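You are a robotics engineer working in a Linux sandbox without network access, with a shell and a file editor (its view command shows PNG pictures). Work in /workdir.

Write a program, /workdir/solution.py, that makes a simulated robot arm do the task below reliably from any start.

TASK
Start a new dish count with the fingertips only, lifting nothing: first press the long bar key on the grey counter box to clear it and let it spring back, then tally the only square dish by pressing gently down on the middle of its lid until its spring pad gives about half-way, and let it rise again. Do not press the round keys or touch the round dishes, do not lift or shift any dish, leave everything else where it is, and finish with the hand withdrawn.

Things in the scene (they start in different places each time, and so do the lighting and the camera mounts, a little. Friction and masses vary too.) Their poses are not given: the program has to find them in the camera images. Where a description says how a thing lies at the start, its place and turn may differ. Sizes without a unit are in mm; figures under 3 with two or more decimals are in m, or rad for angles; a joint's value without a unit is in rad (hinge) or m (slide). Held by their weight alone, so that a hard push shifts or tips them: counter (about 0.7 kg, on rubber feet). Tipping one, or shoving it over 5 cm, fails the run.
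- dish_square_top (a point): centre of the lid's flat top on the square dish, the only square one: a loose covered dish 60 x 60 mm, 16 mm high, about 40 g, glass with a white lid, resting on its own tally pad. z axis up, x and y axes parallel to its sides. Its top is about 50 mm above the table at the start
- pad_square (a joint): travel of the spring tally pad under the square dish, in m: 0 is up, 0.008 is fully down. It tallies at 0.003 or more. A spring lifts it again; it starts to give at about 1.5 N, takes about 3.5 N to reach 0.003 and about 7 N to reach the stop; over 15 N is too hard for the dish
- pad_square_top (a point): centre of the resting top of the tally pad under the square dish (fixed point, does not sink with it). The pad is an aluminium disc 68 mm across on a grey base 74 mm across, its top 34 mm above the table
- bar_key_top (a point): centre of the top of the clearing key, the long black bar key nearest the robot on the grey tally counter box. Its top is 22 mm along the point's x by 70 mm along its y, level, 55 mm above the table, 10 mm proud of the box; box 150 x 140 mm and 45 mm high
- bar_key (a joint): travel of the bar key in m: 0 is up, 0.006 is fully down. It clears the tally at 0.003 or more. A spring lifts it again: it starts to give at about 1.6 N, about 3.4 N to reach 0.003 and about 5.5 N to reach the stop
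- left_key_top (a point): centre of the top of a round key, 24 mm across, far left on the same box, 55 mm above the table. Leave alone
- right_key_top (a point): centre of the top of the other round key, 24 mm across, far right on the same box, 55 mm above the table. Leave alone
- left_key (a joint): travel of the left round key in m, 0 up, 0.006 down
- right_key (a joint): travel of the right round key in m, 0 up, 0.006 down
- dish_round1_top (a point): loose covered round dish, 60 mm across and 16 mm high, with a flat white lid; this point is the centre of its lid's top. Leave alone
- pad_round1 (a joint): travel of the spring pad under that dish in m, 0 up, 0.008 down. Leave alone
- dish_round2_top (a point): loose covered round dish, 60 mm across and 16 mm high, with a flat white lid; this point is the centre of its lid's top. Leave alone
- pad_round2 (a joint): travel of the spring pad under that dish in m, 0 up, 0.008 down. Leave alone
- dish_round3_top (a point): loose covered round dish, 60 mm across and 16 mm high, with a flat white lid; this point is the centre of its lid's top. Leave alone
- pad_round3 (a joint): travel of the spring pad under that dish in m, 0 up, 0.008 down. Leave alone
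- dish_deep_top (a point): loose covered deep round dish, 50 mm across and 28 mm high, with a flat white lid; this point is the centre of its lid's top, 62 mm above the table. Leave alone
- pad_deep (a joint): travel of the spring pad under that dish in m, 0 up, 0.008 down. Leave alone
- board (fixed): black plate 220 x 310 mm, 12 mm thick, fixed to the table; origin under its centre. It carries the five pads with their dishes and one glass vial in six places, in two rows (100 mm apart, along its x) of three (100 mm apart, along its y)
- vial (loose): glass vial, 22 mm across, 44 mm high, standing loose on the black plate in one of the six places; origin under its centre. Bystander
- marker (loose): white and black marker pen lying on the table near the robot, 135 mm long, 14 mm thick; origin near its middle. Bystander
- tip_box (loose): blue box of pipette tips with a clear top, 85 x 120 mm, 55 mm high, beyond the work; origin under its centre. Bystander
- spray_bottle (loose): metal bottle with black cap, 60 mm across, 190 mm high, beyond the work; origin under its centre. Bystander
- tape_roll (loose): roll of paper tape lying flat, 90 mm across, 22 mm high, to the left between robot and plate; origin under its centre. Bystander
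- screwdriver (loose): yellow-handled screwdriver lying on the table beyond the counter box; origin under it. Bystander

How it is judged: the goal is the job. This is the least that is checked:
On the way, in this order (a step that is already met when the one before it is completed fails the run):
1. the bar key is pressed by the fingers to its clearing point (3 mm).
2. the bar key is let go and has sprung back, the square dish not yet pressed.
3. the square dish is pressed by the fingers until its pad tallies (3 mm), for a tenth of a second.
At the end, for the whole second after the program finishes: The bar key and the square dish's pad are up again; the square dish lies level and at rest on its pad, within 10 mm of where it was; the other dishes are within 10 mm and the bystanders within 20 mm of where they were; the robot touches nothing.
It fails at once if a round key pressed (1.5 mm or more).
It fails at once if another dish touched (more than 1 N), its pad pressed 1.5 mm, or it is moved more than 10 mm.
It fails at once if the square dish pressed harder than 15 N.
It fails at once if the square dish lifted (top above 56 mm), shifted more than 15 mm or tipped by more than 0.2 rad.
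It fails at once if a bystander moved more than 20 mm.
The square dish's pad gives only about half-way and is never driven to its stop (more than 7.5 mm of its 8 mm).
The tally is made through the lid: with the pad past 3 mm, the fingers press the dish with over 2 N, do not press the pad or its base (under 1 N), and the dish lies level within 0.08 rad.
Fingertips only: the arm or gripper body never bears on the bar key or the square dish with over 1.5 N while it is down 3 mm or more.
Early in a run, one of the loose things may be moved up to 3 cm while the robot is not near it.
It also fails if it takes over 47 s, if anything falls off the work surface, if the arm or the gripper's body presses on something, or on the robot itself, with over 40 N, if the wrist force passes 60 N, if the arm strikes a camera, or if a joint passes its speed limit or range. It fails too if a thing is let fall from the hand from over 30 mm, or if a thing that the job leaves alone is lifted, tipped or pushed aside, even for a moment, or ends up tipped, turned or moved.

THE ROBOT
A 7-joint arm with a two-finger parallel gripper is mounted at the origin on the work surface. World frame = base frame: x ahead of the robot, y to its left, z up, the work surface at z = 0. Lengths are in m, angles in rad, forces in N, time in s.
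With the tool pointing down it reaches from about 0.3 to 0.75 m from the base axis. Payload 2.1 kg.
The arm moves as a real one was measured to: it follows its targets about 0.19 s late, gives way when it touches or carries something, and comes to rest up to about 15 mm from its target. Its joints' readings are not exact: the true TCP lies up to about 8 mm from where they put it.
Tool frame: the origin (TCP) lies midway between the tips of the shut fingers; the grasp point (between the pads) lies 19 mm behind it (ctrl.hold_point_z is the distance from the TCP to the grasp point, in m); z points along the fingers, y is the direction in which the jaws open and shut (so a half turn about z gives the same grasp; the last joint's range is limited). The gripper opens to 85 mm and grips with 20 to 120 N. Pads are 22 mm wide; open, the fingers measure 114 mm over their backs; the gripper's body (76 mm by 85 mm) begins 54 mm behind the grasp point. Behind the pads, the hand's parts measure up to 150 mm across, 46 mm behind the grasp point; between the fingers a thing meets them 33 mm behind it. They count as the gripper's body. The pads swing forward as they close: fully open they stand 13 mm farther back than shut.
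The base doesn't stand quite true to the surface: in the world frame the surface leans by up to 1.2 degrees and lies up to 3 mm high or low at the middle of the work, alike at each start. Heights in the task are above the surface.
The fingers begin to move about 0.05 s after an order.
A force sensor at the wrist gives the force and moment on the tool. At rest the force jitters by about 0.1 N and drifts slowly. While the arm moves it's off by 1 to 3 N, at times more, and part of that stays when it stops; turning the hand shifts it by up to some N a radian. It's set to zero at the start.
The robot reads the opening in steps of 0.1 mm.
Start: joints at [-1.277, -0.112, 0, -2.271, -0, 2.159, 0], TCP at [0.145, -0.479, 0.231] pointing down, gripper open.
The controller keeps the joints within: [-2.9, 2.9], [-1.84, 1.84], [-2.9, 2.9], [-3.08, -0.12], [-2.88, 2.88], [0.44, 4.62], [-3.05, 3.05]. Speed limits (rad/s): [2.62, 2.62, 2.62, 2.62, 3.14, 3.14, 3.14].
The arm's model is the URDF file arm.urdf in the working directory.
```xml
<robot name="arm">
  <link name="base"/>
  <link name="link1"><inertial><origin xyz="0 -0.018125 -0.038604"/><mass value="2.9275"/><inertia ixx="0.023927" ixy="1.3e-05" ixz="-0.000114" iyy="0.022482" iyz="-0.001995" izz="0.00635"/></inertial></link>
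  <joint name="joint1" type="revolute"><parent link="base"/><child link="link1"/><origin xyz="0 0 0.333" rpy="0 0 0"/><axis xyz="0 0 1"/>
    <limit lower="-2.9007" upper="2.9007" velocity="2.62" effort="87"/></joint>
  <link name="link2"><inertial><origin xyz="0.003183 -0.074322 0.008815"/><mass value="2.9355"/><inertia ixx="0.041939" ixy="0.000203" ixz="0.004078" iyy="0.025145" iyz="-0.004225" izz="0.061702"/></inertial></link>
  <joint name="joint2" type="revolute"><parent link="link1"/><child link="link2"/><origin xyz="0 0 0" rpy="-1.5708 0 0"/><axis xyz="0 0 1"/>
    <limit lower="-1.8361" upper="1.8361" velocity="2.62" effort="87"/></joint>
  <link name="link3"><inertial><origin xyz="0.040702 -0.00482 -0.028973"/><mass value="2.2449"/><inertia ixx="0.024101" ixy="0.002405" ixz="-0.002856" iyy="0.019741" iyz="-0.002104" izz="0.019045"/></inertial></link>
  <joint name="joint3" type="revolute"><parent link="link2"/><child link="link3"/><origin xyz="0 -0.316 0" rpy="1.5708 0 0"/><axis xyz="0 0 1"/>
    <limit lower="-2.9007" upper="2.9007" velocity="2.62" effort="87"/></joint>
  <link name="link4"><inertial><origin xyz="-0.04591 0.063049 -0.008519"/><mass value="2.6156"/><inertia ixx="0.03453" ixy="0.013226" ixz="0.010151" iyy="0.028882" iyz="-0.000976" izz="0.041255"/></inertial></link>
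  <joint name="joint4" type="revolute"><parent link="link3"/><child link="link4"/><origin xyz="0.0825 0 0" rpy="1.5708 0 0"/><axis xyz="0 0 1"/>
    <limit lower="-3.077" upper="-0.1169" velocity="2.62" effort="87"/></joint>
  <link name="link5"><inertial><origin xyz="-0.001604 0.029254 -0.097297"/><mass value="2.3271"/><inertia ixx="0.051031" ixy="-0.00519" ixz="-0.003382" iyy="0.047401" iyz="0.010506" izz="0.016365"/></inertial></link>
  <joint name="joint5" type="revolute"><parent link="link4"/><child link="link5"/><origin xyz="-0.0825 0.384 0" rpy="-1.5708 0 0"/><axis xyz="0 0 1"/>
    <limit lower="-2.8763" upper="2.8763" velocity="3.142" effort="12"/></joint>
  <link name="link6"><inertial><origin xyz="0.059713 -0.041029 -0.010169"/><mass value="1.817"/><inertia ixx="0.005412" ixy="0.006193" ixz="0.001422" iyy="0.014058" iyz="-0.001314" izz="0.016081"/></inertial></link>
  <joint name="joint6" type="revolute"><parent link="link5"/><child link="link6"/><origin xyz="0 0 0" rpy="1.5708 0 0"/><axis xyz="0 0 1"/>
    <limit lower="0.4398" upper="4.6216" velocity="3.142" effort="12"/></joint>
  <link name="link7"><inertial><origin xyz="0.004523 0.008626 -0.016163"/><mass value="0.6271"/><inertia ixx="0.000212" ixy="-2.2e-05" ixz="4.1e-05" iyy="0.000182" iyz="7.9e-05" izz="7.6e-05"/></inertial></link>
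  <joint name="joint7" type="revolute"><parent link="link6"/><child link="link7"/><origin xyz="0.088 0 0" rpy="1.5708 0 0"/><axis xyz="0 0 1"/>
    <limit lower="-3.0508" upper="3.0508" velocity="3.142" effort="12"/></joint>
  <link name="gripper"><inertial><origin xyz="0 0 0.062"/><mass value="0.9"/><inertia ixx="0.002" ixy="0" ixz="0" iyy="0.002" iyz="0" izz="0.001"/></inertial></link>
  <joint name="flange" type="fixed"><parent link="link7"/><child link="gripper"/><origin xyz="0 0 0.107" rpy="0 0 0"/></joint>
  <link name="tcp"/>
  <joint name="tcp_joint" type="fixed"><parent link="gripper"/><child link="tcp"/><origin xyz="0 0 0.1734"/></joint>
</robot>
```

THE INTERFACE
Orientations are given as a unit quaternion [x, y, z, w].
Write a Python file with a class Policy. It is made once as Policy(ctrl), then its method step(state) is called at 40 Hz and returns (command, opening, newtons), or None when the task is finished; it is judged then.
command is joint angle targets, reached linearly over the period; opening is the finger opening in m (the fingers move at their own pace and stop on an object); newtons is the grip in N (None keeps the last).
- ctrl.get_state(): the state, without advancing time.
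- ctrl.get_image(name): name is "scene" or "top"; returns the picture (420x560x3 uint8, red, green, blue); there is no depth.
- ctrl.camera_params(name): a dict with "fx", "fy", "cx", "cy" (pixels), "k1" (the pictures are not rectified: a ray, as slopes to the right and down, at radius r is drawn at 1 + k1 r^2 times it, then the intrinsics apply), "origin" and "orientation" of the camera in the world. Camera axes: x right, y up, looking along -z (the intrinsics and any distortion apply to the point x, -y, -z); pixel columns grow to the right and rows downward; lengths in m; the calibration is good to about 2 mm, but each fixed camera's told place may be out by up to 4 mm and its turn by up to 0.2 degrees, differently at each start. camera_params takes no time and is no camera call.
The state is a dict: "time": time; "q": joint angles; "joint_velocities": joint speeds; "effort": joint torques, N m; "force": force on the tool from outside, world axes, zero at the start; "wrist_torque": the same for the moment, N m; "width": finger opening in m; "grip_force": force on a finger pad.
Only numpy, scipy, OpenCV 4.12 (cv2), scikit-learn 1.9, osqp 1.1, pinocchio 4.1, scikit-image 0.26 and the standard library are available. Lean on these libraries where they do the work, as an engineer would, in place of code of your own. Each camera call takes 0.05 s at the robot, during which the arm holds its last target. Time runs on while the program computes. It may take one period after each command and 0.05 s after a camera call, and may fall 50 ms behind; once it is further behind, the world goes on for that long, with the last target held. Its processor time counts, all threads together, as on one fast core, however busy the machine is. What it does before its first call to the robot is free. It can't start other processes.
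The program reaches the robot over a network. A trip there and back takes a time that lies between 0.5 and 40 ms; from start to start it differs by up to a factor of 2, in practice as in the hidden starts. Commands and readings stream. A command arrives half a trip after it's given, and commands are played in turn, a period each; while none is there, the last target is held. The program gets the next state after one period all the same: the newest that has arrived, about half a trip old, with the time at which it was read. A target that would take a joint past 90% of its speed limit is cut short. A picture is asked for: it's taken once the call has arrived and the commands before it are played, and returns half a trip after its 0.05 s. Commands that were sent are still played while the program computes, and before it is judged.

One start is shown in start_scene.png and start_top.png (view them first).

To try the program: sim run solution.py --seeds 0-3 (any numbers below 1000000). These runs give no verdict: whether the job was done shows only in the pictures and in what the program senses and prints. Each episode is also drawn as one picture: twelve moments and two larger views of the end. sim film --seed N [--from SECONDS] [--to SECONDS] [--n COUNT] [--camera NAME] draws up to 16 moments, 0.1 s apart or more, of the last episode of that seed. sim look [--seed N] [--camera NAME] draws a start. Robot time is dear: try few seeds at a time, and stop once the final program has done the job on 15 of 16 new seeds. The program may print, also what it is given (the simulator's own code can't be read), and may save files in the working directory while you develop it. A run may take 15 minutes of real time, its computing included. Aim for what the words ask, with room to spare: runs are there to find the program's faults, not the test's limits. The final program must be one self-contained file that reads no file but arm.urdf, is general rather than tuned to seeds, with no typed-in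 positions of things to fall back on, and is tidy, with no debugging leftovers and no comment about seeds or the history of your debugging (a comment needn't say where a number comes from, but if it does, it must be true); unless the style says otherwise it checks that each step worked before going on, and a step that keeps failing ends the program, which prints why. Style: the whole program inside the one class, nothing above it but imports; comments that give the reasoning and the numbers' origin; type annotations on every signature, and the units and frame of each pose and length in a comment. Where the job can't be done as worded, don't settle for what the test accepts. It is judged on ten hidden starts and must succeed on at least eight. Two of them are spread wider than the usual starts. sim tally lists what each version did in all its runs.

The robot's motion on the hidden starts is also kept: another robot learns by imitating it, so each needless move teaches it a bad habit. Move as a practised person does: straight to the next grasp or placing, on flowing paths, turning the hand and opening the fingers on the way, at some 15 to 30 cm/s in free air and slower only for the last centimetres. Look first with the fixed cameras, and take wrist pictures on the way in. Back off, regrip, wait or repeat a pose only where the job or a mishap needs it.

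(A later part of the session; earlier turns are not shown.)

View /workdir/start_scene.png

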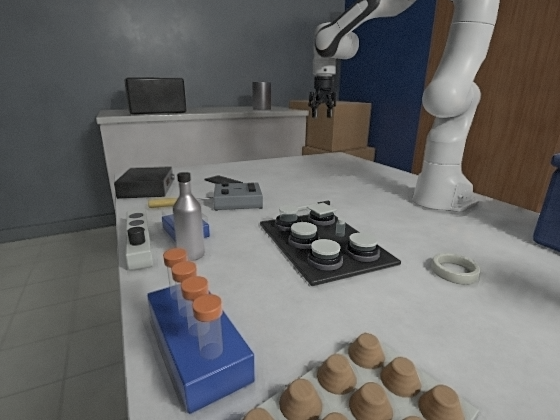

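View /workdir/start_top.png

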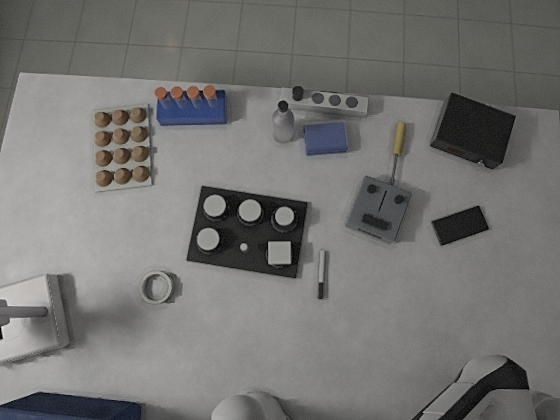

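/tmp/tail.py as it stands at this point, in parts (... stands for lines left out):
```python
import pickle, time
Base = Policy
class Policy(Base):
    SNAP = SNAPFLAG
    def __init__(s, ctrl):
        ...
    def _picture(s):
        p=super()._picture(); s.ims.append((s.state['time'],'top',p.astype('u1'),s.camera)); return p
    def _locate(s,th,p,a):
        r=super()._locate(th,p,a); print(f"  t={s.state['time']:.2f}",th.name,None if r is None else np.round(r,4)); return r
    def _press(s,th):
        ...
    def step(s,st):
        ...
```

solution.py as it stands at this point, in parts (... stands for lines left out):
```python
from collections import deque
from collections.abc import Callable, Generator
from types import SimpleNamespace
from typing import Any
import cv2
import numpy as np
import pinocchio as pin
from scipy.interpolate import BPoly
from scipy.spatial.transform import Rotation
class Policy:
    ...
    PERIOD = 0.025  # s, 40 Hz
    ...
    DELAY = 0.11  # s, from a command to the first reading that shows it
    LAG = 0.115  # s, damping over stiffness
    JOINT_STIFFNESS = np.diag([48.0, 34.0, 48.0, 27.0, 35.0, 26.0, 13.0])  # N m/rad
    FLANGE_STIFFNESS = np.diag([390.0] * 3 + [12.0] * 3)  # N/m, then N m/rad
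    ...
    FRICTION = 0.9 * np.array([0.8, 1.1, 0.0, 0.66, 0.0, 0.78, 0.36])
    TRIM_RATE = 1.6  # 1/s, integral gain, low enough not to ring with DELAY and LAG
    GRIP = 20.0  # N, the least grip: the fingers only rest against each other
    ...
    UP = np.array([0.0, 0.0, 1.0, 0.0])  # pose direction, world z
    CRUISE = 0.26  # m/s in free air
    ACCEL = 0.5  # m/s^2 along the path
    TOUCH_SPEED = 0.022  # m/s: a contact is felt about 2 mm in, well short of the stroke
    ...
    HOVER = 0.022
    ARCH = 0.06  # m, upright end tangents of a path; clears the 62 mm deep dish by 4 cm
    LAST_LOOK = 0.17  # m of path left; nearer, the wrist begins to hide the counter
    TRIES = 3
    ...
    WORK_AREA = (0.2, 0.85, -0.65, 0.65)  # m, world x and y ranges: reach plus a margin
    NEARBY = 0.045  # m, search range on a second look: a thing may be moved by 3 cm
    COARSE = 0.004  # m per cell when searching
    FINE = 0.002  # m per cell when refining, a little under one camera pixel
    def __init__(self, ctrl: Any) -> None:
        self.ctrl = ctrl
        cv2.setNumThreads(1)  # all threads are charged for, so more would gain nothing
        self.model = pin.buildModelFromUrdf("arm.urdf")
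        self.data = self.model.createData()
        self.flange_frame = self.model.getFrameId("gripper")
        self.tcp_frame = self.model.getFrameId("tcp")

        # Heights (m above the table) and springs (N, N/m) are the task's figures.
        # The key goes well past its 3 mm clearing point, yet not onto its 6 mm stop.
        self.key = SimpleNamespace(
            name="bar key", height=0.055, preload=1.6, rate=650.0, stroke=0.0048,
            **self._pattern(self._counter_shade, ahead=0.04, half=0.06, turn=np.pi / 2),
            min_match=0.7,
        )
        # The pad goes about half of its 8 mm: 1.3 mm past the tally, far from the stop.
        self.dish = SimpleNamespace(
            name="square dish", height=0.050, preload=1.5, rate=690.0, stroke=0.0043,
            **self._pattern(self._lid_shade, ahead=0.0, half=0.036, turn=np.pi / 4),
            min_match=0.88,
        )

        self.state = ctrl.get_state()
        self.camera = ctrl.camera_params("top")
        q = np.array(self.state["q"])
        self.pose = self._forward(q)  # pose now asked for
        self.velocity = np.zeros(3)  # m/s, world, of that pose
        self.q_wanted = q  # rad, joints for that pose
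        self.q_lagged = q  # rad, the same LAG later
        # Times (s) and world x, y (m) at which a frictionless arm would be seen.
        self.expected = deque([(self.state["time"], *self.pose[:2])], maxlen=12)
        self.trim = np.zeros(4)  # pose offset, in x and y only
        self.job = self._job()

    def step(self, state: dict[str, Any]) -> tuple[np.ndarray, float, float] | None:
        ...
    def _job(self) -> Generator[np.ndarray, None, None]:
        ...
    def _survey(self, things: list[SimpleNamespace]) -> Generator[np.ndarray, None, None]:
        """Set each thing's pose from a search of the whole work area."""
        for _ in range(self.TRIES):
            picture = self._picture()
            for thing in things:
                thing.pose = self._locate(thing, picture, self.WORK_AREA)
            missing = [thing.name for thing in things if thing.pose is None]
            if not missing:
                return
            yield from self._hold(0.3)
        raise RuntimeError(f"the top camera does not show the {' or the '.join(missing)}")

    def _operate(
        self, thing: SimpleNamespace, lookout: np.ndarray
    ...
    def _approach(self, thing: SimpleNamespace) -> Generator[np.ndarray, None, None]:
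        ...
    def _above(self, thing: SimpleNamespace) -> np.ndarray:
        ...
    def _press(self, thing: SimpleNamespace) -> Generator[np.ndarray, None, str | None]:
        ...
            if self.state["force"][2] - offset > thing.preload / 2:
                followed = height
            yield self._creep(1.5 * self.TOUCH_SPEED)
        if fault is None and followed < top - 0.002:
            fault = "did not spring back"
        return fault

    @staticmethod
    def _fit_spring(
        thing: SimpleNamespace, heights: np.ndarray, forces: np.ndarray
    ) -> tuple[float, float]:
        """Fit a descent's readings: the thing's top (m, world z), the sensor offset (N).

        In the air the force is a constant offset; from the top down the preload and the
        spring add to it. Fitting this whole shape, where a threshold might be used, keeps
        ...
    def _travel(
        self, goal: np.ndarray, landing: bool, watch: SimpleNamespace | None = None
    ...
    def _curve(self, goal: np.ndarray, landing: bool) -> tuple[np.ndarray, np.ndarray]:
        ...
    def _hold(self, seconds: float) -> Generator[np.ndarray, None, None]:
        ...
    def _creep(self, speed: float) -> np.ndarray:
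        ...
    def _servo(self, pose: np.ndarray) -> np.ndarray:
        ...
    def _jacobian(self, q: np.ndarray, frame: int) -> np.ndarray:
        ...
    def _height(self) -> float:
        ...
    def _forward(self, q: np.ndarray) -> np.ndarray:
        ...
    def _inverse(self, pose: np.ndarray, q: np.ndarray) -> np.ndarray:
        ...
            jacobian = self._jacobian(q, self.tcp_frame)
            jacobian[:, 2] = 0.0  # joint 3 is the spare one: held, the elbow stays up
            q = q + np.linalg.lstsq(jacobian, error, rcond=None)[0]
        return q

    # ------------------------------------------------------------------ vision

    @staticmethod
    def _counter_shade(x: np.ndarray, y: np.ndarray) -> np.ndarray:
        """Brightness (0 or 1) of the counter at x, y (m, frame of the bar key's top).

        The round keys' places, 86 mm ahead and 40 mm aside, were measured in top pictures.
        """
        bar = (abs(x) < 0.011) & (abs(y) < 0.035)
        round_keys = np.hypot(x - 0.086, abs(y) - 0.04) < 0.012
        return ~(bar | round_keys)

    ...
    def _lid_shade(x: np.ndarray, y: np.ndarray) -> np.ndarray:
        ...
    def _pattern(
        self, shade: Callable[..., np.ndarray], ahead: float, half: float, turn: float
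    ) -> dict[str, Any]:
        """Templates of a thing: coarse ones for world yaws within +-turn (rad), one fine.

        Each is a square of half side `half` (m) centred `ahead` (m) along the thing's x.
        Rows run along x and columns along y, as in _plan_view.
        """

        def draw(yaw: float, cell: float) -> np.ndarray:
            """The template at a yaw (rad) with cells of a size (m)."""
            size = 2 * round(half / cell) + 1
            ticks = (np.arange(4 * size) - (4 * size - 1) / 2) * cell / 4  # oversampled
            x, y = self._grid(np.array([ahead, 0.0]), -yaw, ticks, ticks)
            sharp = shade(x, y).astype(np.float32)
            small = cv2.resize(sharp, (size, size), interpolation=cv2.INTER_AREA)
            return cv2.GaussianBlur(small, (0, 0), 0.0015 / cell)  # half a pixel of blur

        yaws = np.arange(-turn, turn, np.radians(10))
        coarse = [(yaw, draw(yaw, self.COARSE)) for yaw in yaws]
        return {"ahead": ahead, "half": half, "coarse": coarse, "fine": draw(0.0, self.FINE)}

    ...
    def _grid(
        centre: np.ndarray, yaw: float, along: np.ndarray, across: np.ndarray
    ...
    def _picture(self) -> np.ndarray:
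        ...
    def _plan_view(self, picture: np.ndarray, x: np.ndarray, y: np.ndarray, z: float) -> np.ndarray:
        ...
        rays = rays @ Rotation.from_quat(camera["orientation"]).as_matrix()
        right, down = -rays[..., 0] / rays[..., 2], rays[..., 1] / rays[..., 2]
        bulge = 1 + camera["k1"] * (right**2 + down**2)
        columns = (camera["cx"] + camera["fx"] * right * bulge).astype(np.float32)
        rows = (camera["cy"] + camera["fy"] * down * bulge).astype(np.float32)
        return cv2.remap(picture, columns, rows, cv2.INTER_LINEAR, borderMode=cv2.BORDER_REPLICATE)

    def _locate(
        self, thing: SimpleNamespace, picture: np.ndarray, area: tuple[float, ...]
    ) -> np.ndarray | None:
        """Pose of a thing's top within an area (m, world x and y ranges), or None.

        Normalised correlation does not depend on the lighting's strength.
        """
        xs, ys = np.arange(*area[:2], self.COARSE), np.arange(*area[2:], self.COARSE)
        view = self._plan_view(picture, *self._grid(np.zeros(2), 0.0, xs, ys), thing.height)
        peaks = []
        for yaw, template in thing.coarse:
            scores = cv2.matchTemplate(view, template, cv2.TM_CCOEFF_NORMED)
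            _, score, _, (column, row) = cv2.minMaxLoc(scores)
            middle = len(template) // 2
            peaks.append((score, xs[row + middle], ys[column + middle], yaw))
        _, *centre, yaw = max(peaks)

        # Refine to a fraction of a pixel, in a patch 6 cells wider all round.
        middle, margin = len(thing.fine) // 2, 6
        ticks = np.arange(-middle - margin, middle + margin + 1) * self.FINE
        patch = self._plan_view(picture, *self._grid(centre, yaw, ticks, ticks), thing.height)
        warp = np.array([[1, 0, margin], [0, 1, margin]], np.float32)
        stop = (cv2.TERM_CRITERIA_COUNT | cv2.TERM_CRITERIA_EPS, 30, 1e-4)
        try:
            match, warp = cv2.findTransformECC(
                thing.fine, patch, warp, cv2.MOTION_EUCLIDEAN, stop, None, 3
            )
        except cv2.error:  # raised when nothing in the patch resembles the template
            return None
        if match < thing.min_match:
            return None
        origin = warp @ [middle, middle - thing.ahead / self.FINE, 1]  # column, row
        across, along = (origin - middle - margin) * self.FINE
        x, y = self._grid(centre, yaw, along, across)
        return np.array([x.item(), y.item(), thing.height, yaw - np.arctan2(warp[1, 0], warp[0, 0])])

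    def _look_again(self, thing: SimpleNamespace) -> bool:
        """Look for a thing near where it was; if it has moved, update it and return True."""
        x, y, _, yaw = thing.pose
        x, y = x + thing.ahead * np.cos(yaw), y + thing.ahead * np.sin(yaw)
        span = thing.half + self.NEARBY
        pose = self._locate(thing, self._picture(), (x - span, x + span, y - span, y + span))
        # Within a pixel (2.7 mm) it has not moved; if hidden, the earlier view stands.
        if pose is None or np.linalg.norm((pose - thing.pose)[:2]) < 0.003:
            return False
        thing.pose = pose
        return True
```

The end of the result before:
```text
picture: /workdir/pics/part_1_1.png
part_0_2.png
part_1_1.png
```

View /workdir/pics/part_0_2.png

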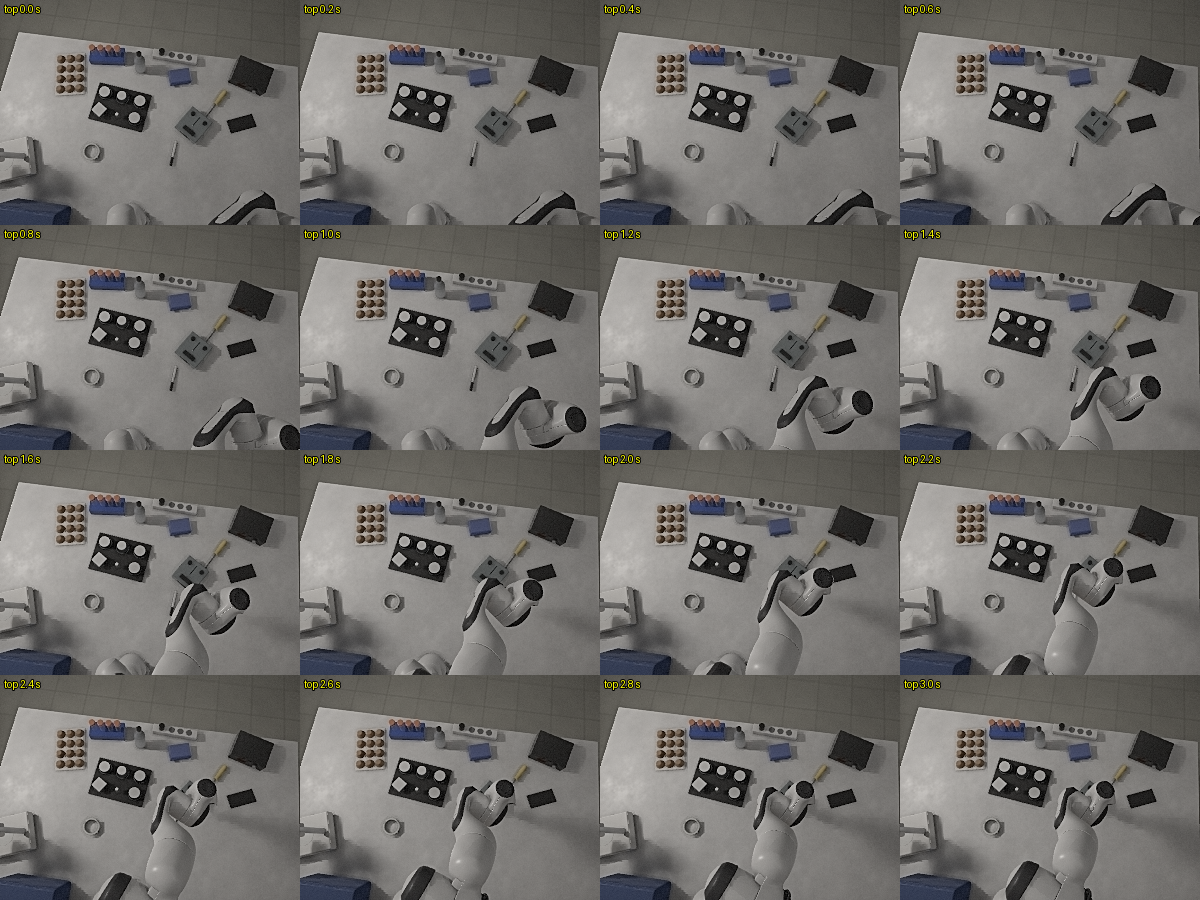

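```bash
cd /workdir; cat > /tmp/w.py <<'E'
import sys,glob,pickle,numpy as np,cv2
log,ims,T=pickle.load(open(sorted(glob.glob('/workdir/data/r*.pkl'))[-2],'rb'))
d=pickle.load(open(sorted(glob.glob('/workdir/data/p*.pkl'))[0],'rb'))
L=[d['scene']['im'][0]]+[i[2] for i in ims if i[1].startswith('scene')]
cv2.imwrite('/tmp/m.png',np.vstack([cv2.resize(i[150:230,130:330,::-1],None,fx=4,fy=4,interpolation=cv2.INTER_CUBIC) for i in L]))
E
python3 /tmp/w.py
```

View /tmp/m.png

View /workdir/pics/part_1_1.png

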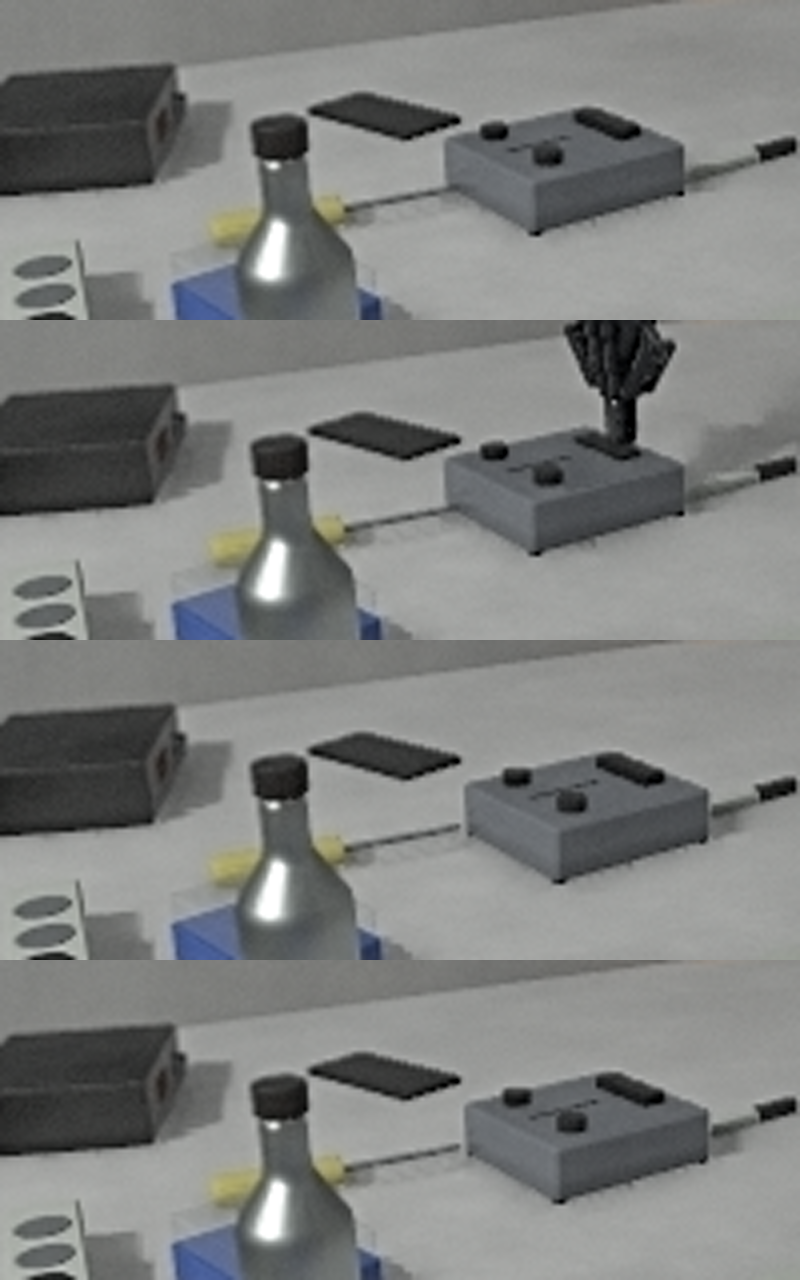

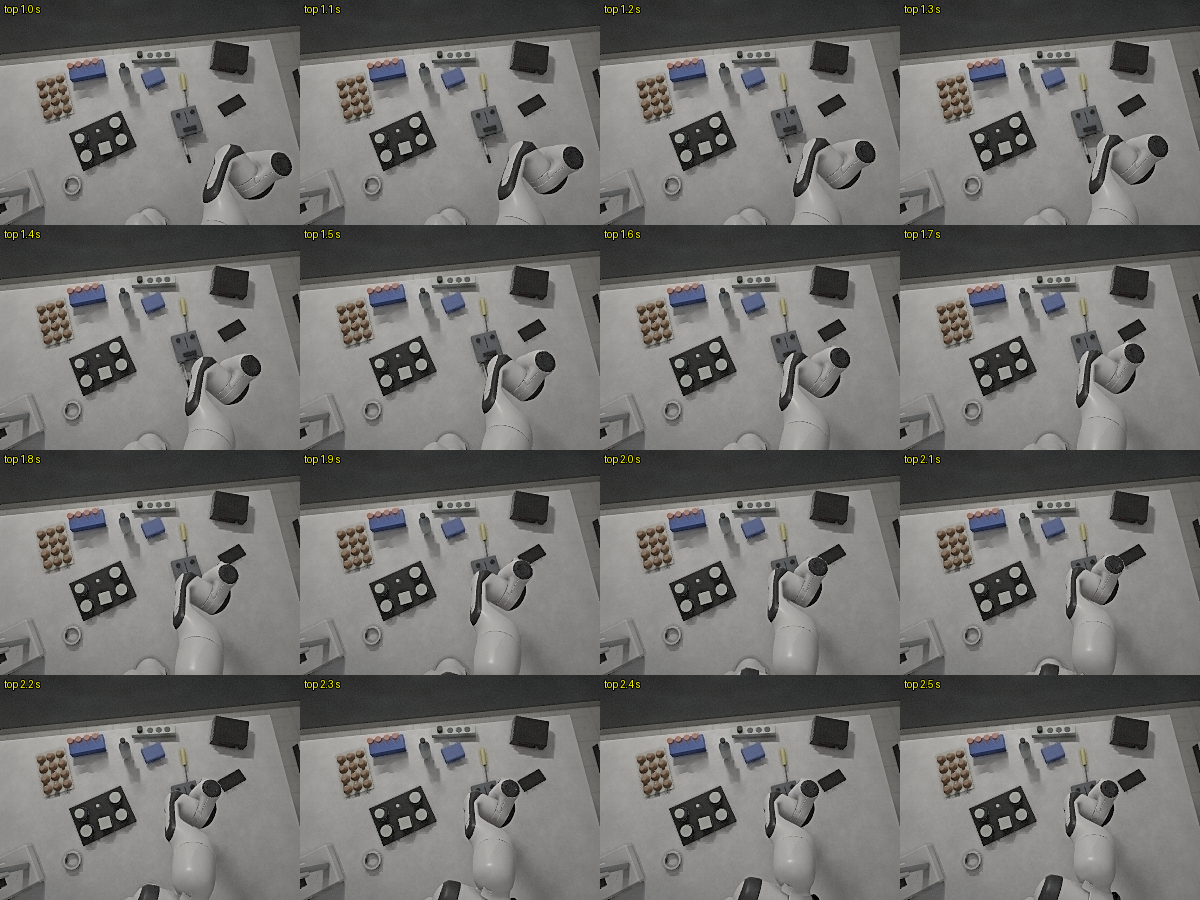

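```bash
cd /workdir; cat > /tmp/ov.py <<'E'
import sys,glob,pickle,numpy as np,cv2,pinocchio as pin
from scipy.spatial.transform import Rotation as R
M=pin.buildModelFromUrdf('/workdir/arm.urdf');D=M.createData()
def fr(q,n): pin.framesForwardKinematics(M,D,q); return D.oMf[M.getFrameId(n)].copy()
def proj(p,P):
    c=(P-p['origin'])@R.from_quat(p['orientation']).as_matrix()
    x=c[...,0]/-c[...,2]; y=c[...,1]/c[...,2]; s=1+p['k1']*(x*x+y*y)
    return np.stack([p['cx']+p['fx']*x*s,p['cy']+p['fy']*y*s],-1)
sq=np.array([[1,1,0],[1,-1,0],[-1,-1,0],[-1,1,0.]])
def crop(im,cam,c,z,polys):
    if im.ndim==2: im=cv2.cvtColor(im,cv2.COLOR_GRAY2RGB)
    u,v=proj(cam,c); A=np.array([[z,0,250-z*u],[0,z,200-z*v]]); o=cv2.warpAffine(im[...,::-1],A,(500,400),flags=cv2.INTER_CUBIC)
    for P,col in polys: cv2.polylines(o,[np.int32((proj(cam,P)*z+A[:,2])*16)],True,col,1,cv2.LINE_AA,4)
    return o
if __name__=='__main__':
  rows=[]
  for f in sorted(glob.glob('/workdir/data/r*.pkl'))[-2:]:
    log,ims,T=pickle.load(open(f,'rb')); o=[]
    t,n,im,cam=[i for i in ims if i[1]=='scene'][-1]; l=min(log,key=lambda l:abs(l['time']-t)); X=fr(l['q'],'tcp')
    lid=sq*.03@R.from_euler('z',T['dish'][3]).as_matrix().T+T['dish'][:3]-[0,0,.0043]
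    o.append(crop(im,cam,X.translation,8,[(sq*[.011,.0075,0]@X.rotation.T+X.translation,(0,0,255)),(lid,(0,255,0))]))
    for t,n,im,cam in [i for i in ims if i[1].startswith('top') and i[0]>3]:
        l=min(log,key=lambda l:abs(l['time']-t)); X=fr(l['q'],'link7'); a=np.linspace(0,6.283,40)
        c=np.c_[.031*np.cos(a),.031*np.sin(a),a*0-.045]@X.rotation.T+X.translation
        o.append(crop(im,cam,c.mean(0),6,[(c,(0,0,255))]))
    rows.append(np.hstack(o))
  cv2.imwrite('/tmp/m.png',np.vstack(rows))
E
python3 /tmp/ov.py
```

View /tmp/m.png

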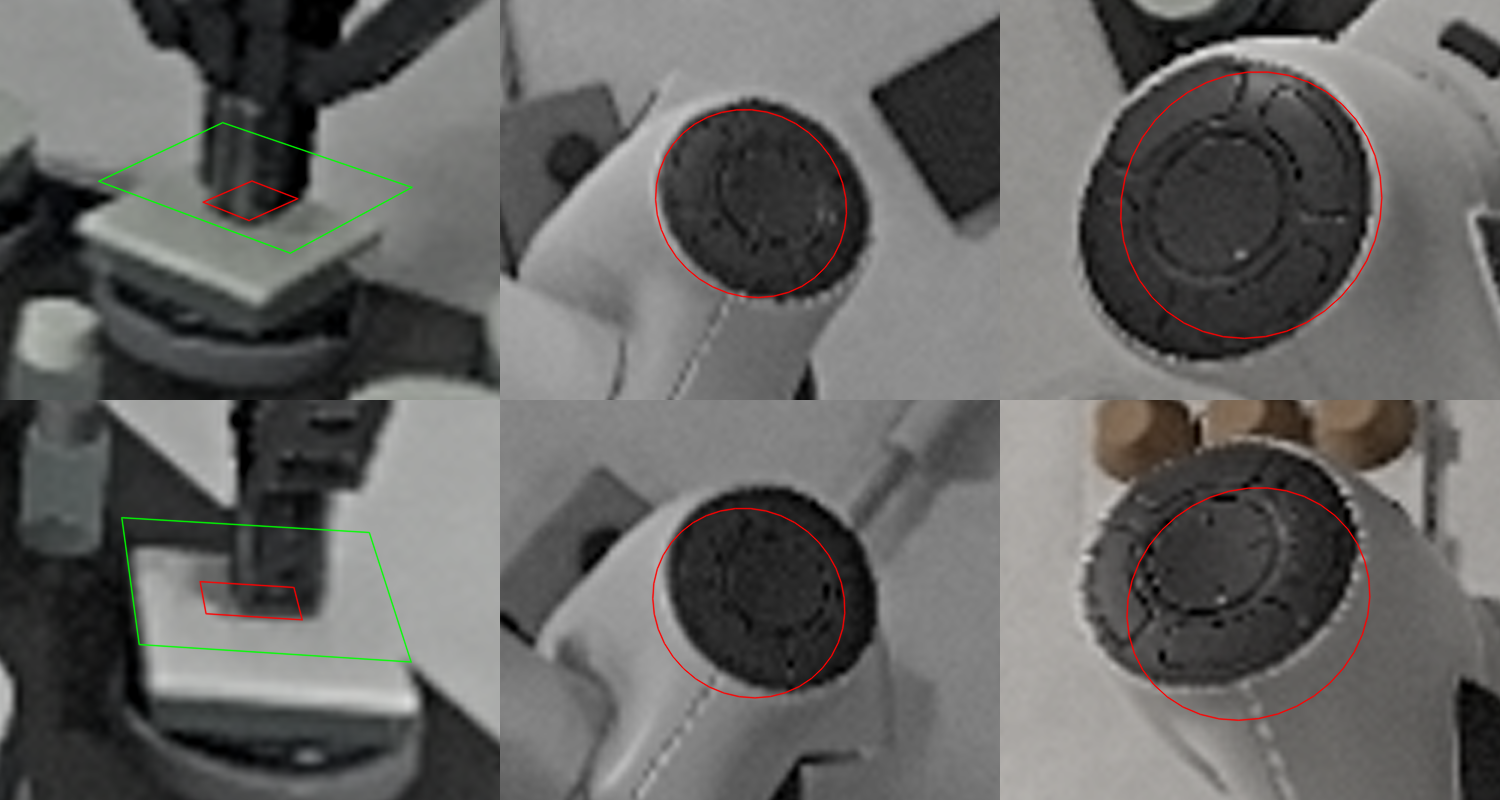

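```bash
cd /workdir; cat > /tmp/pt.py <<'E'
import sys,glob,pickle,numpy as np,cv2,time
sys.path.insert(0,'/workdir')
from solution import Policy
cam=pickle.load(open(sorted(glob.glob('/workdir/data/p*.pkl'))[1],'rb'))['top']['p']
class C:
    def get_state(s): return dict(time=0,q=np.array([-1.277,-.112,0,-2.271,0,2.159,0]))
    def camera_params(s,n): return cam
P=Policy(C()); E=cv2.findTransformECC; last=[0]
def e(*a):
    r=E(*a); last[0]=r[0]; return r
cv2.findTransformECC=e
tiles=[]
for i in range(1,len(glob.glob('/workdir/pics/look_*'))+1):
    if i==7: continue
    g=cv2.imread(f'/workdir/pics/look_{i}.png',0); g=cv2.cvtColor(cv2.imread(f'/workdir/pics/look_{i}.png'),cv2.COLOR_BGR2GRAY).astype('f4'); out=[]
    for th in (P.key,P.dish):
        t=time.time(); r=P._locate(th,g,P.WORK_AREA); t=time.time()-t; m=last[0]
        xs,ys=np.arange(.2,.85,.004),np.arange(-.65,.65,.004); v=P._plan_view(g,*P._grid(np.zeros(2),0,xs,ys),th.height)
        S=np.max([cv2.matchTemplate(v,tp,cv2.TM_CCOEFF_NORMED) for _,tp in th.coarse],0); a=S.max(); y,x=np.unravel_index(S.argmax(),S.shape); S[max(y-8,0):y+9,max(x-8,0):x+9]=0
        out.append(f"{None if r is None else np.round(r[[0,1,3]],2)} coarse {a:.2f} next {S.max():.2f} ecc {m:.2f} {t*1e3:.0f}ms")
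        if r is not None:
            k=np.arange(50,-50,-1)*.0015; tiles.append(P._plan_view(g,*P._grid(r[:2],r[3],k+th.ahead*.7,k),th.height))
    print(i,*out,sep=' | ')
tiles+=[tiles[0]*0]*(-len(tiles)%12)
cv2.imwrite('/tmp/m.png',np.vstack([np.hstack(tiles[i:i+12]) for i in range(0,len(tiles),12)]))
E
python3 /tmp/pt.py
```

View /tmp/m.png

```text
1 | [ 0.52 -0.3   0.25] coarse 0.84 next 0.66 ecc 0.93 58ms | [ 0.48 -0.01  0.11] coarse 0.95 next 0.84 ecc 0.99 26ms
2 | [ 0.46 -0.26  0.28] coarse 0.74 next 0.69 ecc 0.86 45ms | [0.35 0.18 0.33] coarse 0.93 next 0.84 ecc 0.99 21ms
3 | [ 0.45 -0.26 -0.7 ] coarse 0.82 next 0.65 ecc 0.89 42ms | [ 0.56  0.23 -0.69] coarse 0.94 next 0.84 ecc 0.96 22ms
4 | [ 0.46 -0.27 -0.23] coarse 0.85 next 0.66 ecc 0.91 41ms | [ 0.59 -0.01 -0.55] coarse 0.95 next 0.82 ecc 0.99 22ms
5 | [ 0.39 -0.23 -0.18] coarse 0.87 next 0.60 ecc 0.92 42ms | [ 0.4   0.18 -0.3 ] coarse 0.94 next 0.81 ecc 0.99 21ms
6 | [ 0.51 -0.31  0.18] coarse 0.83 next 0.68 ecc 0.87 41ms | [0.52 0.15 0.59] coarse 0.97 next 0.79 ecc 0.99 22ms
8 | [ 0.52 -0.22  0.15] coarse 0.85 next 0.64 ecc 0.91 41ms | [0.65 0.14 0.28] coarse 0.96 next 0.84 ecc 0.99 21ms
9 | [ 0.54 -0.2  -0.17] coarse 0.88 next 0.64 ecc 0.92 40ms | [ 0.47 -0.01 -0.47] coarse 0.97 next 0.84 ecc 0.99 23ms
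10 | [ 0.42 -0.39  0.2 ] coarse 0.80 next 0.62 ecc 0.84 42ms | [0.65 0.03 0.12] coarse 0.96 next 0.86 ecc 0.98 19ms
11 | [ 0.5  -0.31  0.36] coarse 0.84 next 0.65 ecc 0.90 41ms | [ 0.61 -0.06  0.22] coarse 0.95 next 0.84 ecc 0.99 22ms
12 | [ 0.36 -0.25 -0.39] coarse 0.83 next 0.68 ecc 0.91 40ms | [0.47 0.04 0.55] coarse 0.95 next 0.84 ecc 0.99 22ms
13 | [ 0.37 -0.23  0.03] coarse 0.83 next 0.64 ecc 0.88 40ms | [ 0.59 -0.01 -0.12] coarse 0.97 next 0.83 ecc 0.99 21ms
14 | [ 0.37 -0.33 -0.22] coarse 0.81 next 0.64 ecc 0.89 41ms | [ 0.53  0.26 -0.8 ] coarse 0.90 next 0.84 ecc 0.95 21ms
15 | [ 0.41 -0.23  0.27] coarse 0.83 next 0.65 ecc 0.92 40ms | [ 0.44  0.03 -0.41] coarse 0.98 next 0.83 ecc 0.99 21ms
16 | [ 0.56 -0.29 -0.19] coarse 0.87 next 0.65 ecc 0.91 41ms | [0.7  0.15 0.09] coarse 0.96 next 0.84 ecc 0.97 21ms
17 | [ 0.49 -0.22  0.29] coarse 0.85 next 0.63 ecc 0.93 40ms | [ 0.51  0.13 -0.35] coarse 0.94 next 0.81 ecc 0.99 21ms
18 | [ 0.47 -0.18  0.11] coarse 0.82 next 0.63 ecc 0.89 41ms | [ 0.47  0.23 -0.55] coarse 0.93 next 0.82 ecc 0.98 22ms
19 | [ 0.48 -0.23  0.03] coarse 0.87 next 0.62 ecc 0.93 41ms | [ 0.54  0.18 -0.22] coarse 0.94 next 0.83 ecc 0.99 22ms
20 | [ 0.44 -0.26 -0.15] coarse 0.84 next 0.64 ecc 0.89 40ms | [0.54 0.23 0.18] coarse 0.95 next 0.85 ecc 0.99 22ms
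21 | [ 0.42 -0.33  0.02] coarse 0.88 next 0.65 ecc 0.92 41ms | [0.6  0.03 0.5 ] coarse 0.96 next 0.84 ecc 0.98 21ms
22 | [ 0.48 -0.3   0.09] coarse 0.72 next 0.66 ecc 0.84 41ms | [ 0.49  0.04 -0.36] coarse 0.94 next 0.82 ecc 0.99 21ms
23 | [ 0.43 -0.31 -0.49] coarse 0.80 next 0.63 ecc 0.91 40ms | [0.66 0.24 0.42] coarse 0.95 next 0.82 ecc 0.98 21ms
24 | [ 0.33 -0.27  0.19] coarse 0.83 next 0.63 ecc 0.88 40ms | [0.58 0.   0.49] coarse 0.95 next 0.85 ecc 0.99 18ms
25 | [ 0.38 -0.32 -0.56] coarse 0.78 next 0.68 ecc 0.87 35ms | [ 0.48  0.03 -0.12] coarse 0.95 next 0.83 ecc 0.99 21ms
26 | [ 0.34 -0.32 -0.1 ] coarse 0.81 next 0.60 ecc 0.89 42ms | [0.57 0.11 0.31] coarse 0.96 next 0.82 ecc 0.99 22ms
27 | [ 0.42 -0.27 -0.18] coarse 0.88 next 0.66 ecc 0.89 41ms | [0.59 0.24 0.5 ] coarse 0.97 next 0.85 ecc 0.99 22ms
28 | [ 0.34 -0.26  0.33] coarse 0.78 next 0.64 ecc 0.85 41ms | [ 0.63 -0.03  0.45] coarse 0.95 next 0.84 ecc 0.98 21ms
29 | [ 0.37 -0.28  0.33] coarse 0.85 next 0.64 ecc 0.90 41ms | [ 0.64  0.07 -0.62] coarse 0.96 next 0.84 ecc 0.98 21ms
30 | [ 0.39 -0.27 -0.59] coarse 0.82 next 0.65 ecc 0.91 32ms | [ 0.59  0.16 -0.84] coarse 0.94 next 0.85 ecc 0.93 22ms
31 | [ 0.45 -0.29 -0.03] coarse 0.88 next 0.62 ecc 0.92 42ms | [ 0.65 -0.02 -0.82] coarse 0.95 next 0.84 ecc 0.97 22ms
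32 | [ 0.46 -0.24 -0.06] coarse 0.81 next 0.66 ecc 0.88 46ms | [ 0.56  0.21 -0.72] coarse 0.95 next 0.82 ecc 0.95 24ms
33 | [ 0.52 -0.28  0.26] coarse 0.79 next 0.67 ecc 0.89 49ms | [ 0.53  0.07 -0.51] coarse 0.95 next 0.84 ecc 0.99 22ms
34 | [ 0.48 -0.22  0.38] coarse 0.83 next 0.64 ecc 0.90 44ms | [ 0.41  0.02 -0.22] coarse 0.94 next 0.82 ecc 0.99 23ms
35 | [ 0.45 -0.18  0.07] coarse 0.83 next 0.69 ecc 0.92 44ms | [0.45 0.1  0.24] coarse 0.93 next 0.82 ecc 0.99 23ms
36 | [ 0.41 -0.24  0.02] coarse 0.84 next 0.62 ecc 0.87 48ms | [ 0.45  0.02 -0.28] coarse 0.95 next 0.82 ecc 0.99 23ms
37 | [ 0.44 -0.24  0.45] coarse 0.81 next 0.62 ecc 0.92 45ms | [ 0.54 -0.02  0.06] coarse 0.95 next 0.85 ecc 0.98 23ms
[ WARN:0@7.013] global loadsave.cpp:1063 imwrite_ Unsupported depth image for selected encoder is fallbacked to CV_8U.
```

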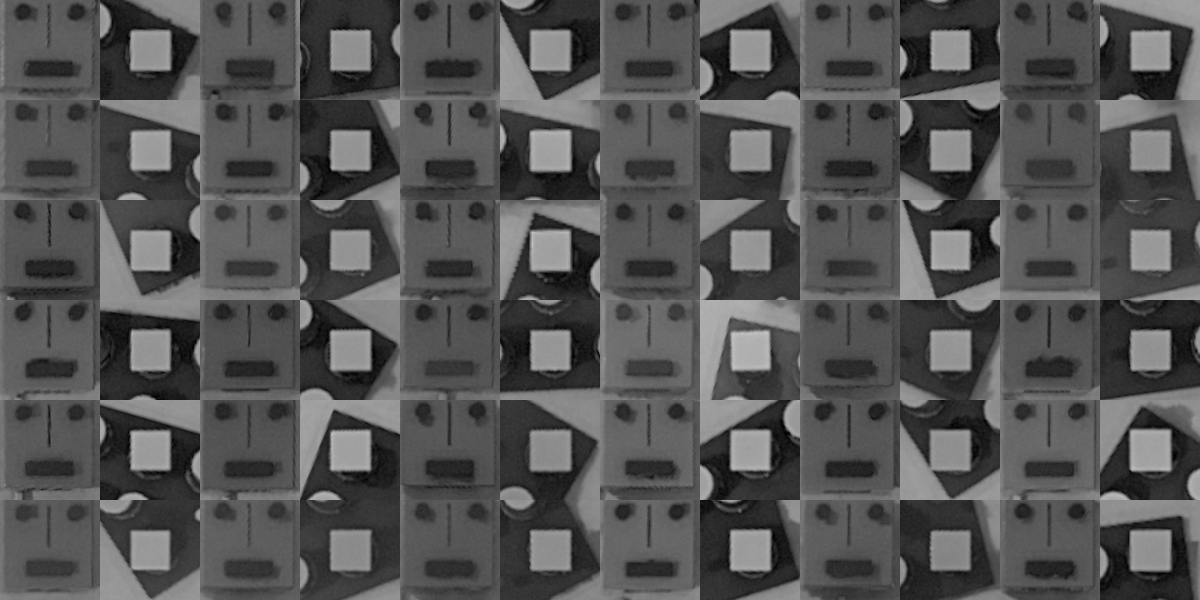

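```bash
cd /workdir; cat > /tmp/ed2.py <<'E'
s=open('solution.py').read()
def between(a,b,new):
    global s
    i=s.index(a); j=s.index(b,i); s=s[:i]+new+s[j:]
def rep(a,b):
    global s
    assert s.count(a)==1,a; s=s.replace(a,b)
rep("from scipy.spatial.transform import Rotation\n","from scipy.spatial.transform import Rotation\nfrom skimage.feature import peak_local_max\n")
between("    def _locate(","    def _look_again(",'''    def _locate(
        self, thing: SimpleNamespace, picture: np.ndarray, area: tuple[float, ...], rivals: int
    ) -> np.ndarray | None:
        """Pose of a thing's top within an area (m, world x and y ranges), or None.

        Normalised correlation does not depend on the lighting's strength. The coarse
        search only nominates a number of rivals; the closest fine fit wins.
        """
        xs, ys = np.arange(*area[:2], self.COARSE), np.arange(*area[2:], self.COARSE)
        view = self._plan_view(picture, *self._grid(np.zeros(2), 0.0, xs, ys), thing.height)
        scores = np.array([cv2.matchTemplate(view, t, cv2.TM_CCOEFF_NORMED) for t in thing.coarse])
        peaks = peak_local_max(scores.max(axis=0), 6, num_peaks=rivals, exclude_border=False)
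        middle = len(thing.coarse[0]) // 2
        found, best = None, thing.min_match
        for row, column in peaks:
            centre = np.array([xs[row + middle], ys[column + middle]])
            yaw = thing.yaws[scores[:, row, column].argmax()]
            match, pose = self._refine(thing, picture, centre, yaw)
            if match > best:
                found, best = pose, match
        return found

    def _refine(
        self, thing: SimpleNamespace, picture: np.ndarray, centre: np.ndarray, yaw: float
    ) -> tuple[float, np.ndarray | None]:
        """Fit the fine template near a centre (m, world) and yaw (rad): correlation, pose."""
        middle, margin = len(thing.fine) // 2, 6  # cells; the margin is room to slide in
        ticks = np.arange(-middle - margin, middle + margin + 1) * self.FINE
        patch = self._plan_view(picture, *self._grid(centre, yaw, ticks, ticks), thing.height)
        warp = np.array([[1, 0, margin], [0, 1, margin]], np.float32)
        stop = (cv2.TERM_CRITERIA_COUNT | cv2.TERM_CRITERIA_EPS, 20, 1e-4)
        try:
            match, warp = cv2.findTransformECC(
                thing.fine, patch, warp, cv2.MOTION_EUCLIDEAN, stop, None, 3
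            )
        except cv2.error:  # raised when nothing in the patch resembles the template
            return 0.0, None
        origin = warp @ [middle, middle - thing.ahead / self.FINE, 1]  # column, row
        across, along = (origin - middle - margin) * self.FINE
        x, y = self._grid(centre, yaw, along, across)
        yaw -= np.arctan2(warp[1, 0], warp[0, 0])
        return match, np.array([x.item(), y.item(), thing.height, yaw])

''')
rep("picture, self.WORK_AREA)","picture, self.WORK_AREA, rivals=6)")
rep("        pose = self._locate(thing, self._picture(), (x - span, x + span, y - span, y + span))","        area = (x - span, x + span, y - span, y + span)\n        pose = self._locate(thing, self._picture(), area, rivals=1)")
between("        coarse = [(yaw","    @staticmethod\n    def _grid",'''        coarse, fine = [draw(yaw, self.COARSE) for yaw in yaws], draw(0.0, self.FINE)
        return {"ahead": ahead, "half": half, "yaws": yaws, "coarse": coarse, "fine": fine}

''')
between("        The round keys' places","    @staticmethod\n    def _lid",'''        The round keys' places and the line between them were measured in top pictures.
        """
        bar = (abs(x) < 0.011) & (abs(y) < 0.035)
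        round_keys = np.hypot(x - 0.086, abs(y) - 0.04) < 0.012
        line = (abs(x - 0.066) < 0.032) & (abs(y) < 0.0015)
        return ~(bar | round_keys | line)

''')
rep("half=0.036","half=0.038")
open('solution.py','w').write(s)
E
python3 /tmp/ed2.py
sed -i 's/def _locate(s,th,p,a):/def _locate(s,th,p,a,rivals):/; s/super()._locate(th,p,a)/super()._locate(th,p,a,rivals)/' /tmp/tail.py; sed -i 's/P.WORK_AREA)/P.WORK_AREA,6)/' /tmp/v.py
cat > /tmp/pt.py <<'E'
import sys,glob,pickle,numpy as np,cv2,time
sys.path.insert(0,'/workdir')
from solution import Policy
cam=pickle.load(open(sorted(glob.glob('/workdir/data/p*.pkl'))[1],'rb'))['top']['p']
class C:
    def get_state(s): return dict(time=0,q=np.array([-1.277,-.112,0,-2.271,0,2.159,0]))
    def camera_params(s,n): return cam
P=Policy(C()); E=P._refine; last=[]
def e(*a):
    r=E(*a); last.append(r[0]); return r
P._refine=e
for i in range(1,len(glob.glob('/workdir/pics/look_*'))+1):
    if i==7: continue
    g=cv2.cvtColor(cv2.imread(f'/workdir/pics/look_{i}.png'),cv2.COLOR_BGR2GRAY).astype('f4'); out=[]
    for th in (P.key,P.dish):
        last.clear(); t=time.time(); r=P._locate(th,g,P.WORK_AREA,6); t=time.time()-t
        out.append(f"{None if r is None else np.round(r[[0,1,3]],2)} rank {np.argmax(last)} {np.round(sorted(last)[::-1][:2],2)} {t*1e3:.0f}ms")
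    print(i,*out,sep=' | ')
ims=[cv2.resize(cv2.imread(f'/workdir/pics/look_{i}.png')[50:330,120:440],None,fx=1.5,fy=1.5) for i in (8,10,16,23,29,31)]
cv2.imwrite('/tmp/m.png',np.vstack([np.hstack(ims[:3]),np.hstack(ims[3:])]))
E
python3 /tmp/pt.py
```

View /tmp/m.png

```text
1 | [ 0.52 -0.3   0.25] rank 0 [0.93 0.6 ] 95ms | [ 0.48 -0.01  0.11] rank 0 [0.99 0.87] 48ms
2 | [ 0.46 -0.26  0.28] rank 0 [0.87 0.6 ] 73ms | [0.35 0.18 0.33] rank 0 [0.99 0.87] 47ms
3 | [ 0.46 -0.26 -0.7 ] rank 0 [0.91 0.71] 82ms | [ 0.56  0.23 -0.69] rank 0 [0.95 0.88] 49ms
4 | [ 0.46 -0.27 -0.23] rank 0 [0.92 0.7 ] 79ms | [ 0.59 -0.01 -0.55] rank 0 [0.98 0.87] 40ms
5 | [ 0.39 -0.23 -0.18] rank 0 [0.93 0.62] 72ms | [ 0.4   0.18 -0.3 ] rank 0 [0.99 0.86] 47ms
6 | [ 0.51 -0.31  0.18] rank 0 [0.89 0.58] 75ms | [0.52 0.15 0.59] rank 0 [0.99 0.84] 47ms
8 | [ 0.52 -0.22  0.15] rank 0 [0.91 0.72] 76ms | [0.65 0.14 0.28] rank 0 [0.99 0.86] 46ms
9 | [ 0.54 -0.2  -0.17] rank 0 [0.93 0.62] 77ms | [ 0.47 -0.01 -0.47] rank 0 [0.99 0.86] 47ms
10 | [ 0.42 -0.39  0.2 ] rank 0 [0.86 0.54] 75ms | [0.65 0.03 0.11] rank 0 [0.98 0.88] 45ms
11 | [ 0.5  -0.31  0.36] rank 0 [0.91 0.57] 71ms | [ 0.61 -0.06  0.22] rank 0 [0.99 0.87] 45ms
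12 | [ 0.36 -0.25 -0.39] rank 0 [0.91 0.59] 81ms | [0.47 0.04 0.55] rank 0 [0.99 0.87] 45ms
13 | [ 0.37 -0.23  0.03] rank 0 [0.89 0.59] 73ms | [ 0.59 -0.01 -0.11] rank 0 [0.99 0.86] 48ms
14 | [ 0.37 -0.33 -0.22] rank 0 [0.9  0.56] 73ms | [ 0.53  0.26 -0.8 ] rank 0 [0.94 0.87] 44ms
15 | [ 0.41 -0.23  0.27] rank 0 [0.93 0.6 ] 73ms | [ 0.44  0.03 -0.41] rank 0 [0.99 0.86] 46ms
16 | [ 0.56 -0.29 -0.19] rank 0 [0.92 0.6 ] 74ms | [0.7  0.15 0.08] rank 0 [0.96 0.89] 44ms
17 | [ 0.49 -0.22  0.29] rank 0 [0.94 0.59] 74ms | [ 0.51  0.13 -0.35] rank 0 [0.99 0.86] 44ms
18 | [ 0.47 -0.17  0.11] rank 0 [0.9 0.6] 73ms | [ 0.47  0.23 -0.54] rank 0 [0.98 0.86] 45ms
19 | [ 0.48 -0.23  0.03] rank 0 [0.94 0.63] 79ms | [ 0.54  0.18 -0.22] rank 0 [0.99 0.87] 44ms
20 | [ 0.44 -0.26 -0.15] rank 0 [0.91 0.62] 80ms | [0.54 0.23 0.18] rank 0 [0.99 0.87] 40ms
21 | [ 0.42 -0.33  0.02] rank 0 [0.93 0.58] 82ms | [0.6  0.03 0.49] rank 0 [0.97 0.87] 39ms
22 | [ 0.48 -0.29  0.09] rank 0 [0.87 0.61] 83ms | [ 0.49  0.04 -0.36] rank 0 [0.99 0.86] 47ms
23 | [ 0.43 -0.31 -0.49] rank 0 [0.92 0.63] 78ms | [0.66 0.24 0.4 ] rank 0 [0.96 0.85] 44ms
24 | [ 0.33 -0.27  0.19] rank 0 [0.89 0.62] 75ms | [0.58 0.   0.49] rank 0 [0.99 0.87] 41ms
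25 | [ 0.38 -0.31 -0.56] rank 0 [0.89 0.63] 75ms | [ 0.48  0.03 -0.12] rank 0 [0.99 0.86] 41ms
26 | [ 0.34 -0.32 -0.1 ] rank 0 [0.92 0.52] 74ms | [0.57 0.11 0.3 ] rank 0 [0.99 0.85] 42ms
27 | [ 0.42 -0.27 -0.18] rank 0 [0.9  0.67] 81ms | [0.59 0.24 0.49] rank 0 [0.98 0.88] 42ms
28 | [ 0.34 -0.26  0.33] rank 0 [0.87 0.57] 78ms | [ 0.63 -0.03  0.45] rank 0 [0.98 0.88] 49ms
29 | [ 0.36 -0.28  0.33] rank 0 [0.91 0.67] 83ms | [ 0.64  0.07 -0.62] rank 0 [0.97 0.88] 41ms
30 | [ 0.39 -0.26 -0.58] rank 0 [0.93 0.63] 75ms | [ 0.59  0.16 -0.83] rank 0 [0.92 0.88] 46ms
31 | [ 0.45 -0.29 -0.03] rank 0 [0.93 0.62] 77ms | [ 0.65 -0.02 -0.82] rank 0 [0.97 0.88] 46ms
32 | [ 0.46 -0.24 -0.06] rank 0 [0.89 0.7 ] 88ms | [ 0.56  0.21 -0.72] rank 0 [0.94 0.85] 41ms
33 | [ 0.52 -0.28  0.27] rank 0 [0.89 0.57] 74ms | [ 0.53  0.07 -0.51] rank 0 [0.99 0.88] 46ms
34 | [ 0.48 -0.22  0.38] rank 0 [0.9  0.72] 80ms | [ 0.41  0.02 -0.22] rank 0 [0.99 0.86] 47ms
35 | [ 0.45 -0.18  0.07] rank 0 [0.94 0.56] 81ms | [0.45 0.1  0.24] rank 0 [0.99 0.88] 46ms
36 | [ 0.41 -0.24  0.02] rank 0 [0.88 0.67] 80ms | [ 0.45  0.02 -0.28] rank 0 [0.99 0.85] 43ms
37 | [ 0.44 -0.24  0.45] rank 0 [0.93 0.6 ] 84ms | [ 0.54 -0.02  0.06] rank 0 [0.99 0.88] 46ms
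```

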